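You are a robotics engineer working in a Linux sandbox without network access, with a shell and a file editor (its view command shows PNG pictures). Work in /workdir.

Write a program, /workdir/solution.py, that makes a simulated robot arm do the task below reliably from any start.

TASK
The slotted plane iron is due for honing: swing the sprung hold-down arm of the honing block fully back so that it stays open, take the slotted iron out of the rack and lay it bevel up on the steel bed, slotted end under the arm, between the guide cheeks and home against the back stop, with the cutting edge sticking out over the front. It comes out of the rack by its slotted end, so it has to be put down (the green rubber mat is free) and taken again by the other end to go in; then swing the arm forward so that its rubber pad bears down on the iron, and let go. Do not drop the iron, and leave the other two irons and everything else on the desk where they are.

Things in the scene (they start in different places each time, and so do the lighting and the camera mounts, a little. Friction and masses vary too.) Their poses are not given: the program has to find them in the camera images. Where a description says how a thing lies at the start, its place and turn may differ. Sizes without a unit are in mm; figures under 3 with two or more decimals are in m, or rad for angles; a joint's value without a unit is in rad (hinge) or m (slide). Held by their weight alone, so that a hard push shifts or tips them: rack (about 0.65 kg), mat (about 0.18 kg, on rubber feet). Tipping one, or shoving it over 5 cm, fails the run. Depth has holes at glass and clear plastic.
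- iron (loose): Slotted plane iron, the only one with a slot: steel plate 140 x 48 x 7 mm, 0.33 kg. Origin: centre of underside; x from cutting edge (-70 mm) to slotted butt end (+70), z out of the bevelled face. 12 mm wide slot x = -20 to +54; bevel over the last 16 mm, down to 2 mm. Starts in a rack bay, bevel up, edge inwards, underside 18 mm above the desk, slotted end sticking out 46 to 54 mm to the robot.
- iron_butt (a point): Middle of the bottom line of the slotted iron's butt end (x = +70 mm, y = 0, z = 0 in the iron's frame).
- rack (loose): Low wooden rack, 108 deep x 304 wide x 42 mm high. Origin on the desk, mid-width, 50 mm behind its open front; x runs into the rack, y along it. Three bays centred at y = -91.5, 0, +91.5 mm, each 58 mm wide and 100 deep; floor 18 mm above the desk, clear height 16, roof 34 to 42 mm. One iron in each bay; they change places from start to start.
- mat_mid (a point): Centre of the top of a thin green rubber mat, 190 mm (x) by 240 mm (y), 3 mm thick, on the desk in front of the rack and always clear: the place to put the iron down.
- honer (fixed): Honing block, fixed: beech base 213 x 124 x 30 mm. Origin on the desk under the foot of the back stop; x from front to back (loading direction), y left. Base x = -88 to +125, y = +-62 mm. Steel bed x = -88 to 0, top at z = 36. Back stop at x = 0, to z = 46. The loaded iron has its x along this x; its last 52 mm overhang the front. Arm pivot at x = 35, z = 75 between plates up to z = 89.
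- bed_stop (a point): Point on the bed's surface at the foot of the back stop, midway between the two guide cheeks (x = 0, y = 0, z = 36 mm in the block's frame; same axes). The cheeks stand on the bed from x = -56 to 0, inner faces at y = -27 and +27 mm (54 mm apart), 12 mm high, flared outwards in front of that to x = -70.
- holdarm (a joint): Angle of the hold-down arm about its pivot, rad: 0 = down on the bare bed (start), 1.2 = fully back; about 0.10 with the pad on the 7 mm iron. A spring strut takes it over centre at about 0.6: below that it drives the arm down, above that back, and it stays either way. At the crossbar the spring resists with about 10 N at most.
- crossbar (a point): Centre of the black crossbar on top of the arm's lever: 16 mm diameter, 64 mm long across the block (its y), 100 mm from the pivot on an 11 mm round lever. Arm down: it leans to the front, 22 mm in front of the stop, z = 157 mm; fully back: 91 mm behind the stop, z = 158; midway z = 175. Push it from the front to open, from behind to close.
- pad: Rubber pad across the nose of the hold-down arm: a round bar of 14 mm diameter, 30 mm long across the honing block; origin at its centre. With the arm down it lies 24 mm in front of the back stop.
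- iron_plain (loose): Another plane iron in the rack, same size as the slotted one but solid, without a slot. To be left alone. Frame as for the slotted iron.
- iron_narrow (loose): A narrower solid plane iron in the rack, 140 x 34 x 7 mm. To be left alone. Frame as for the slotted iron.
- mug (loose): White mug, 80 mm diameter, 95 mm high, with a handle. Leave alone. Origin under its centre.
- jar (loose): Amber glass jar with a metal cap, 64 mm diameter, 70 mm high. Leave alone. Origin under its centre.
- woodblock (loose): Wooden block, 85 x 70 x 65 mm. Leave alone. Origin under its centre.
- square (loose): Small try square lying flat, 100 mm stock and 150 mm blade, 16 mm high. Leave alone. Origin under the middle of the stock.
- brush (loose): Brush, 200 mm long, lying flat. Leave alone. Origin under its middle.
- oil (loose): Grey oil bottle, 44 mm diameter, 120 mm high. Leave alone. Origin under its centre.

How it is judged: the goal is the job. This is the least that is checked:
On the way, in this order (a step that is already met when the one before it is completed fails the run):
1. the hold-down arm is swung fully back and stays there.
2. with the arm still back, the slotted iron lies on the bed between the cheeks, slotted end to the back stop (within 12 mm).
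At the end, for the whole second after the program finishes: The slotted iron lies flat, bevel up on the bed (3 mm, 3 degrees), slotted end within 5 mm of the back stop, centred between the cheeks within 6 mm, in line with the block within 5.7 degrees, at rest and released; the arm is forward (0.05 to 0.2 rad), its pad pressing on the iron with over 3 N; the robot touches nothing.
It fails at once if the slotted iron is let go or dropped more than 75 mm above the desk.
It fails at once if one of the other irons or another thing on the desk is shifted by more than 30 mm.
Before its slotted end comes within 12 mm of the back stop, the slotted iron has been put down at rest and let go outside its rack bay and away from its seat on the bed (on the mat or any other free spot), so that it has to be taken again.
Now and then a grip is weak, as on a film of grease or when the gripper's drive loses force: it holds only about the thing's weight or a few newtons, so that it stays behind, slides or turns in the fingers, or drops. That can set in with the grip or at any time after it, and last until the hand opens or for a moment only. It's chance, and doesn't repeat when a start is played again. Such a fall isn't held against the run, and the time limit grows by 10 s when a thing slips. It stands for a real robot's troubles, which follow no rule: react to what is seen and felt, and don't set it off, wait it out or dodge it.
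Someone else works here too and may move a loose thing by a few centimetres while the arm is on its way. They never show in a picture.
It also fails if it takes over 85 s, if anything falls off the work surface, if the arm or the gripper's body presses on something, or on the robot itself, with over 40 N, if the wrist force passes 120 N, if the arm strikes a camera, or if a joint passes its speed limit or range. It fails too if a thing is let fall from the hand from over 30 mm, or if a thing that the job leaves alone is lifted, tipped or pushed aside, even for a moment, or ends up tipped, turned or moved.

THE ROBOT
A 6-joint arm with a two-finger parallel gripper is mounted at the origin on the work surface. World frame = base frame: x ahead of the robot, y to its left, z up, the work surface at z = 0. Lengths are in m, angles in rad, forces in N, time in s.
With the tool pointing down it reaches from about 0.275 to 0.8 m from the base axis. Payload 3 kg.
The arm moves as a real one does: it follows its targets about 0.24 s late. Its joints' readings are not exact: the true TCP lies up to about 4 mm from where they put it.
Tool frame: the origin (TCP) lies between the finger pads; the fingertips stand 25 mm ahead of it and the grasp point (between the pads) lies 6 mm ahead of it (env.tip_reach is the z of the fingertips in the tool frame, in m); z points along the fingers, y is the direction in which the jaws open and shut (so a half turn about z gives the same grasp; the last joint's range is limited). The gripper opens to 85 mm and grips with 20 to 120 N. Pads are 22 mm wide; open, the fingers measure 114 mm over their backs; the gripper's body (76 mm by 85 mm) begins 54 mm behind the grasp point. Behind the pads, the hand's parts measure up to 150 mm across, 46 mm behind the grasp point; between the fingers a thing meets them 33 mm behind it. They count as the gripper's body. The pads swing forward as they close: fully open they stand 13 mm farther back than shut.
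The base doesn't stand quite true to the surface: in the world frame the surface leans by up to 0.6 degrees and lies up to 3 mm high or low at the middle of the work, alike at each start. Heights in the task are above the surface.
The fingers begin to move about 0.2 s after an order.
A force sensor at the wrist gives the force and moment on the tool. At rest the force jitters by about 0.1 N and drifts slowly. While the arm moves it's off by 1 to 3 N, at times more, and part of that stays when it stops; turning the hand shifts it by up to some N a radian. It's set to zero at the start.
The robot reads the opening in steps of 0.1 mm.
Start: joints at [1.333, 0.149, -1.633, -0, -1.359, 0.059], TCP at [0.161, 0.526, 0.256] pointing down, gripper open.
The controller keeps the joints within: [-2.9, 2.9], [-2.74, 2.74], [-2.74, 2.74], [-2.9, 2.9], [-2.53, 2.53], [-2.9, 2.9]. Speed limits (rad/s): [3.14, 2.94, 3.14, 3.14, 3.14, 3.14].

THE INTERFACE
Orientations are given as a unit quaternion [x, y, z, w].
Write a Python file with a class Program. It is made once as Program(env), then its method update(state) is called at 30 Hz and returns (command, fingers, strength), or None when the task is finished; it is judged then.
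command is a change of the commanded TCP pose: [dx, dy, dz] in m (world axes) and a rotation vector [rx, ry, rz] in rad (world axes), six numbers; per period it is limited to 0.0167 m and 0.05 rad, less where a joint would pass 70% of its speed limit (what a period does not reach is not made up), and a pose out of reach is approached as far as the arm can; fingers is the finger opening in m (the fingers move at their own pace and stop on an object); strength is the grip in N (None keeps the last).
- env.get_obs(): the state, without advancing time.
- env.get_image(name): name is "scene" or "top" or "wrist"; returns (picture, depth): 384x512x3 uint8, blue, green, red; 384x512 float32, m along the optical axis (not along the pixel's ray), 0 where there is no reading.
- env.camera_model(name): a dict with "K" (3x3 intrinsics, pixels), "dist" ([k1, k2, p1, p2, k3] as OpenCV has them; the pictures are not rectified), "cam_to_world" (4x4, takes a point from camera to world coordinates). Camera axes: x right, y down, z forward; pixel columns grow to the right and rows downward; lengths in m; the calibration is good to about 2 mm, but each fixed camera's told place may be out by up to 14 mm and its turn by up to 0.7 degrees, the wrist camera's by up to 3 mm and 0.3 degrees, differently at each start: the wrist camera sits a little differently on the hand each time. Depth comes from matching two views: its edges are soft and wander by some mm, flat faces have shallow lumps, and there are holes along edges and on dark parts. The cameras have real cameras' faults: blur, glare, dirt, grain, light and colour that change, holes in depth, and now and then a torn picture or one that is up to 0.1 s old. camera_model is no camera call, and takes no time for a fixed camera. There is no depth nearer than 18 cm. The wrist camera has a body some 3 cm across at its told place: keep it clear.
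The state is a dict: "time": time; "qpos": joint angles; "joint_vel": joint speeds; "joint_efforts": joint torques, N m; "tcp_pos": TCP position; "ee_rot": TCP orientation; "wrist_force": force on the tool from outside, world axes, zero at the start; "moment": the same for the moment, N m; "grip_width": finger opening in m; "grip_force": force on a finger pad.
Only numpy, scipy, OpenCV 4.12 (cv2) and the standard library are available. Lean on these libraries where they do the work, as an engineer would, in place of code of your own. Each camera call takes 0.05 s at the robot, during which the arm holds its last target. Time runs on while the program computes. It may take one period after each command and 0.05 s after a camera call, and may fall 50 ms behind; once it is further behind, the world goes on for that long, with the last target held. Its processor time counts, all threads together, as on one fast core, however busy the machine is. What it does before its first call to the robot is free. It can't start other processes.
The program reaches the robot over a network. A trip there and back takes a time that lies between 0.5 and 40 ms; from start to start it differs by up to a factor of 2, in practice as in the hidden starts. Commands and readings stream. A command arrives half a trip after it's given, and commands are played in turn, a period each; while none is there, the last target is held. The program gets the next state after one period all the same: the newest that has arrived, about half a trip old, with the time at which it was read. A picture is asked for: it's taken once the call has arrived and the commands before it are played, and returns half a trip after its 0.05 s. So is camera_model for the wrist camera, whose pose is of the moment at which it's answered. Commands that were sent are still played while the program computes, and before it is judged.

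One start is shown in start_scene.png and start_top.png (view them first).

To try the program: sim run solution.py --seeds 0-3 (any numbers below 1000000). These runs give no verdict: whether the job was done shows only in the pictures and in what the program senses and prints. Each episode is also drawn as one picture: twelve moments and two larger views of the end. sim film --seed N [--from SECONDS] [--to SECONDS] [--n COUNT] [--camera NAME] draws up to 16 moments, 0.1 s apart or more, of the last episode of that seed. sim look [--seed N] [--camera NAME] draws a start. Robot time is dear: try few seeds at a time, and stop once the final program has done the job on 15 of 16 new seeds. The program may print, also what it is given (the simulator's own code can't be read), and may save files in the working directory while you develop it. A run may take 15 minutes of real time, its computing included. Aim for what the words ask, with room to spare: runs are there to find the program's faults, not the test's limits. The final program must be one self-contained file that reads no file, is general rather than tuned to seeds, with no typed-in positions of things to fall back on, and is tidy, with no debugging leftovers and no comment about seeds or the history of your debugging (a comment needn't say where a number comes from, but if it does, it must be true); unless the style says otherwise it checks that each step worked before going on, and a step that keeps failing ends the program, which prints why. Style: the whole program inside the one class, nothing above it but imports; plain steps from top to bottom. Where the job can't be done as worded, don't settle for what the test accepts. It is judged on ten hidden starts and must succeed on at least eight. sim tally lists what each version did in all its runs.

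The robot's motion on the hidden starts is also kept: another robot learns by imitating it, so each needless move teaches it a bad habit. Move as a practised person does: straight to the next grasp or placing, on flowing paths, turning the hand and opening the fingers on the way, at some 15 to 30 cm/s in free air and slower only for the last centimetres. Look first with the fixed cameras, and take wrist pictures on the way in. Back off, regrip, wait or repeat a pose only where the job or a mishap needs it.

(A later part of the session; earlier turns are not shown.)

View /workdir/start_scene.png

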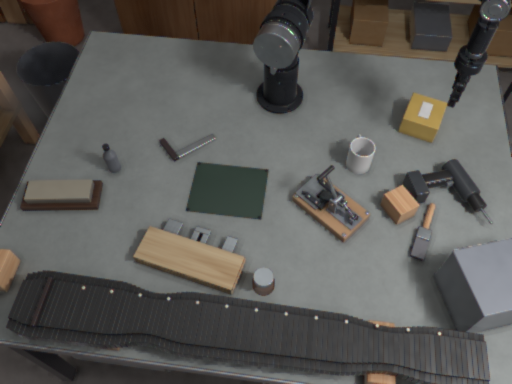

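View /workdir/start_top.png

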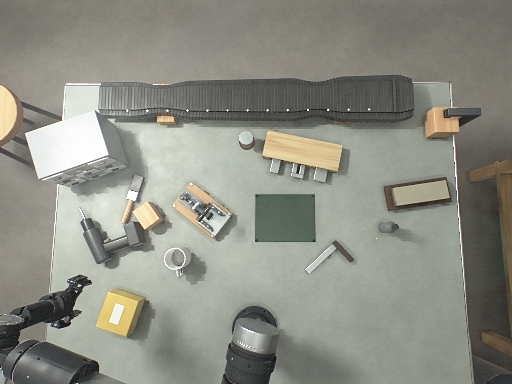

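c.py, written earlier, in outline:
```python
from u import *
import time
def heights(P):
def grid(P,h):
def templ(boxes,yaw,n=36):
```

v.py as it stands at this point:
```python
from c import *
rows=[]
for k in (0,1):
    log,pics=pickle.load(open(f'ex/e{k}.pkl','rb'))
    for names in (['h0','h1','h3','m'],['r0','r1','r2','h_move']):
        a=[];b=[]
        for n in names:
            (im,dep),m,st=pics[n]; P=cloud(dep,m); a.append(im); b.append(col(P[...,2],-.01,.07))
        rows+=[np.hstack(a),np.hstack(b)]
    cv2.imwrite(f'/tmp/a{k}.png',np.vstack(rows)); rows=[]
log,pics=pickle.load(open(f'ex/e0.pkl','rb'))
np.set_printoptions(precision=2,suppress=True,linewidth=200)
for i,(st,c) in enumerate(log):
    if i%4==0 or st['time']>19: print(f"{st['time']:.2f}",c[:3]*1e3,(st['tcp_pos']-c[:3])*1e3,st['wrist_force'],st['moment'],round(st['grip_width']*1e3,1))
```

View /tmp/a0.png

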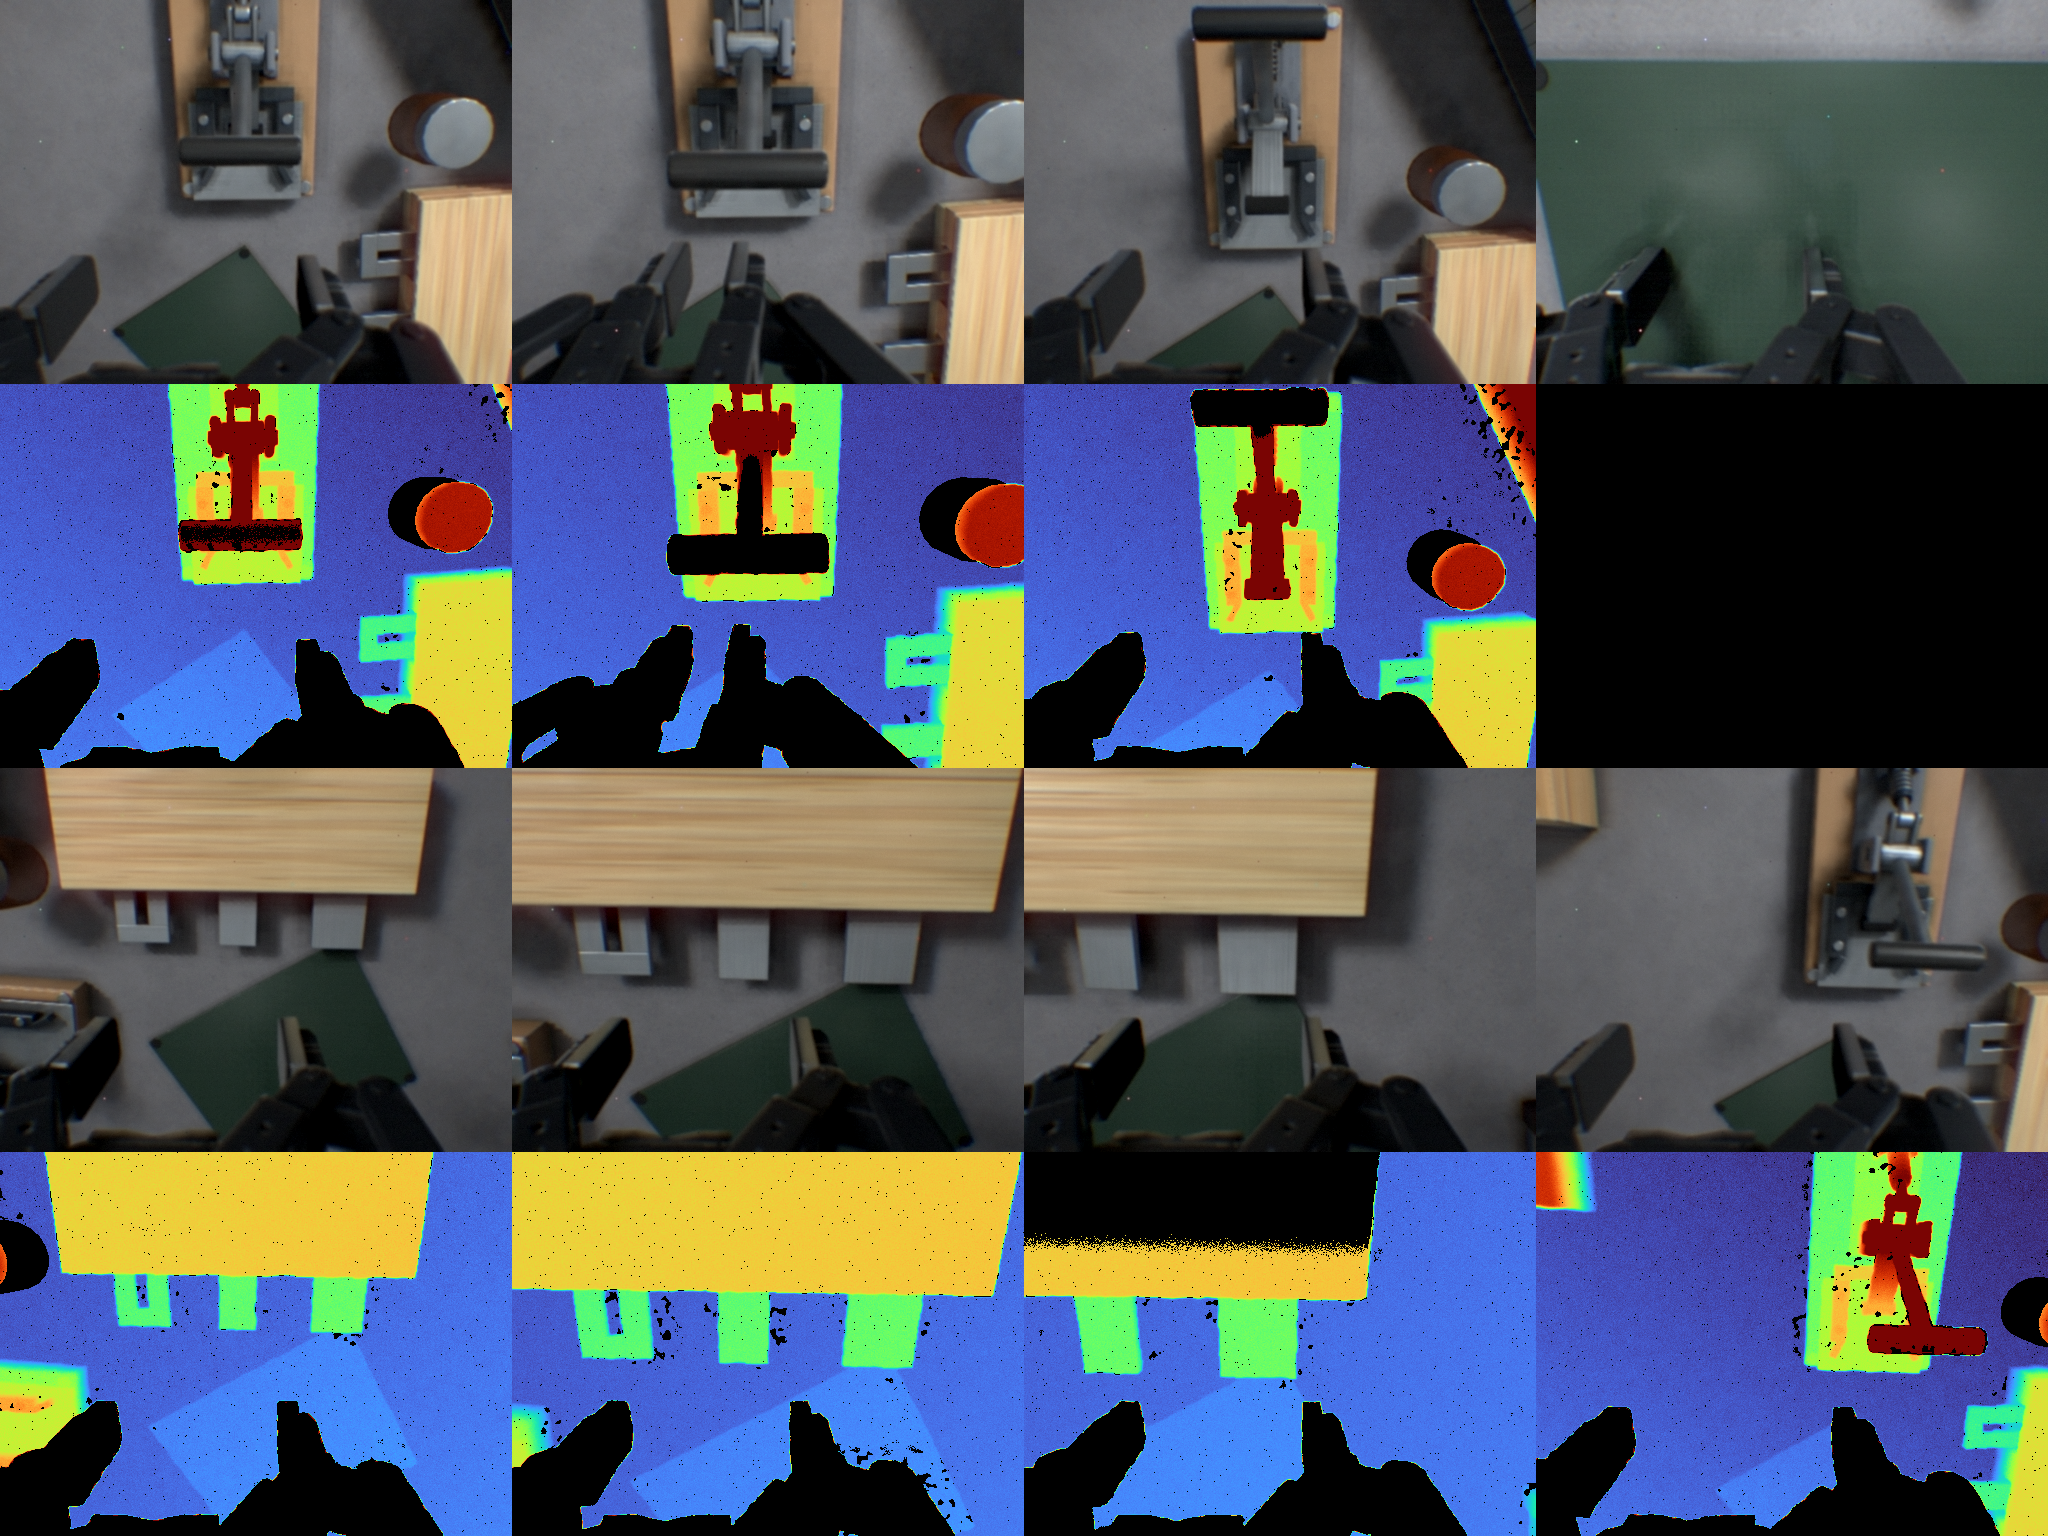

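```bash
cd /workdir; cat > v.py <<'E'
from c import *
np.set_printoptions(precision=2,suppress=True,linewidth=200)
for k in (0,1):
    log,pics=pickle.load(open(f'ex/e{k}.pkl','rb'))
    for n in ['h0','h0b','h1','h3','r0','r1','r2']:
        (im,dep),m,st=pics[n]; P=cloud(dep,m); h,c=heights(P); 
        f=lambda lo,hi:np.median(h[(h>lo)&(h<hi)])*1e3
        print(n,c*1e3,'desk@mat',(c@[.43,-.08,1]*1e3).round(2),np.array([f(.036,.048),f(.02,.028),f(.026,.033)]))
    for st,c in log:
        if st['time']>17 and st['wrist_force'][2]>2: print('touch',st['tcp_pos']*1e3,st['wrist_force']);break
rows=[]
for k in range(8):
    d=pickle.load(open(f'data/s{k}.pkl','rb'))
    r=[]
    for im,dep in d['wrist']:
        o=im.copy(); mk=cv2.morphologyEx((dep==0).astype(np.uint8),cv2.MORPH_OPEN,np.ones((3,3)))
        o=cv2.resize(o,None,fx=3,fy=3,interpolation=cv2.INTER_CUBIC); cs,_=cv2.findContours(cv2.resize(mk,None,fx=3,fy=3,interpolation=0),cv2.RETR_LIST,1); cv2.drawContours(o,cs,-1,(0,0,255))
        r+=[o[720:960,150:380],o[720:960,850:1080]]
    rows.append(np.hstack(r))
cv2.imwrite('/tmp/a.png',np.hstack([np.vstack(rows[:4]),np.vstack(rows[4:])]))
E
python3 v.py
```

View /tmp/a.png

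```text
h0 [-14.66 -10.64   6.67] desk@mat 1.21 [40.64 23.78 30.21]
h0b [-14.6  -10.88   6.67] desk@mat 1.27 [40.57 23.75 30.21]
h1 [-13.44  -7.9    5.56] desk@mat 0.42 [41.32 24.28 30.09]
h3 [-13.66  -8.72   6.21] desk@mat 1.04 [41.11 24.19 30.03]
r0 [-12.    -0.22   6.74] desk@mat 1.59 [41.72 24.44 28.88]
r1 [-18.56   2.37  10.64] desk@mat 2.47 [42.45 24.72 27.83]
r2 [-13.2    4.73   8.99] desk@mat 2.94 [41.43 24.2  28.38]
touch [430.11 -79.78  21.64] [-3.09 -0.04  6.14]
h0 [-13.97  -6.85   5.32] desk@mat -0.14 [41.14 24.17 30.13]
h0b [-13.92  -6.87   5.31] desk@mat -0.13 [41.11 24.17 30.1 ]
h1 [-15.91  -7.6    6.55] desk@mat 0.32 [42.5  24.28 30.22]
h3 [-13.61  -5.64   5.37] desk@mat -0.03 [41.35 23.67 30.01]
r0 [-13.38   1.14   7.69] desk@mat 1.84 [41.82 24.44 28.89]
r1 [-17.74   2.82  10.35] desk@mat 2.49 [42.31 24.55 27.91]
r2 [-13.22   5.66   9.73] desk@mat 3.6 [41.25 23.89 29.18]
touch [430.09 -79.75  21.68] [ 1.9  -2.42  3.96]
```

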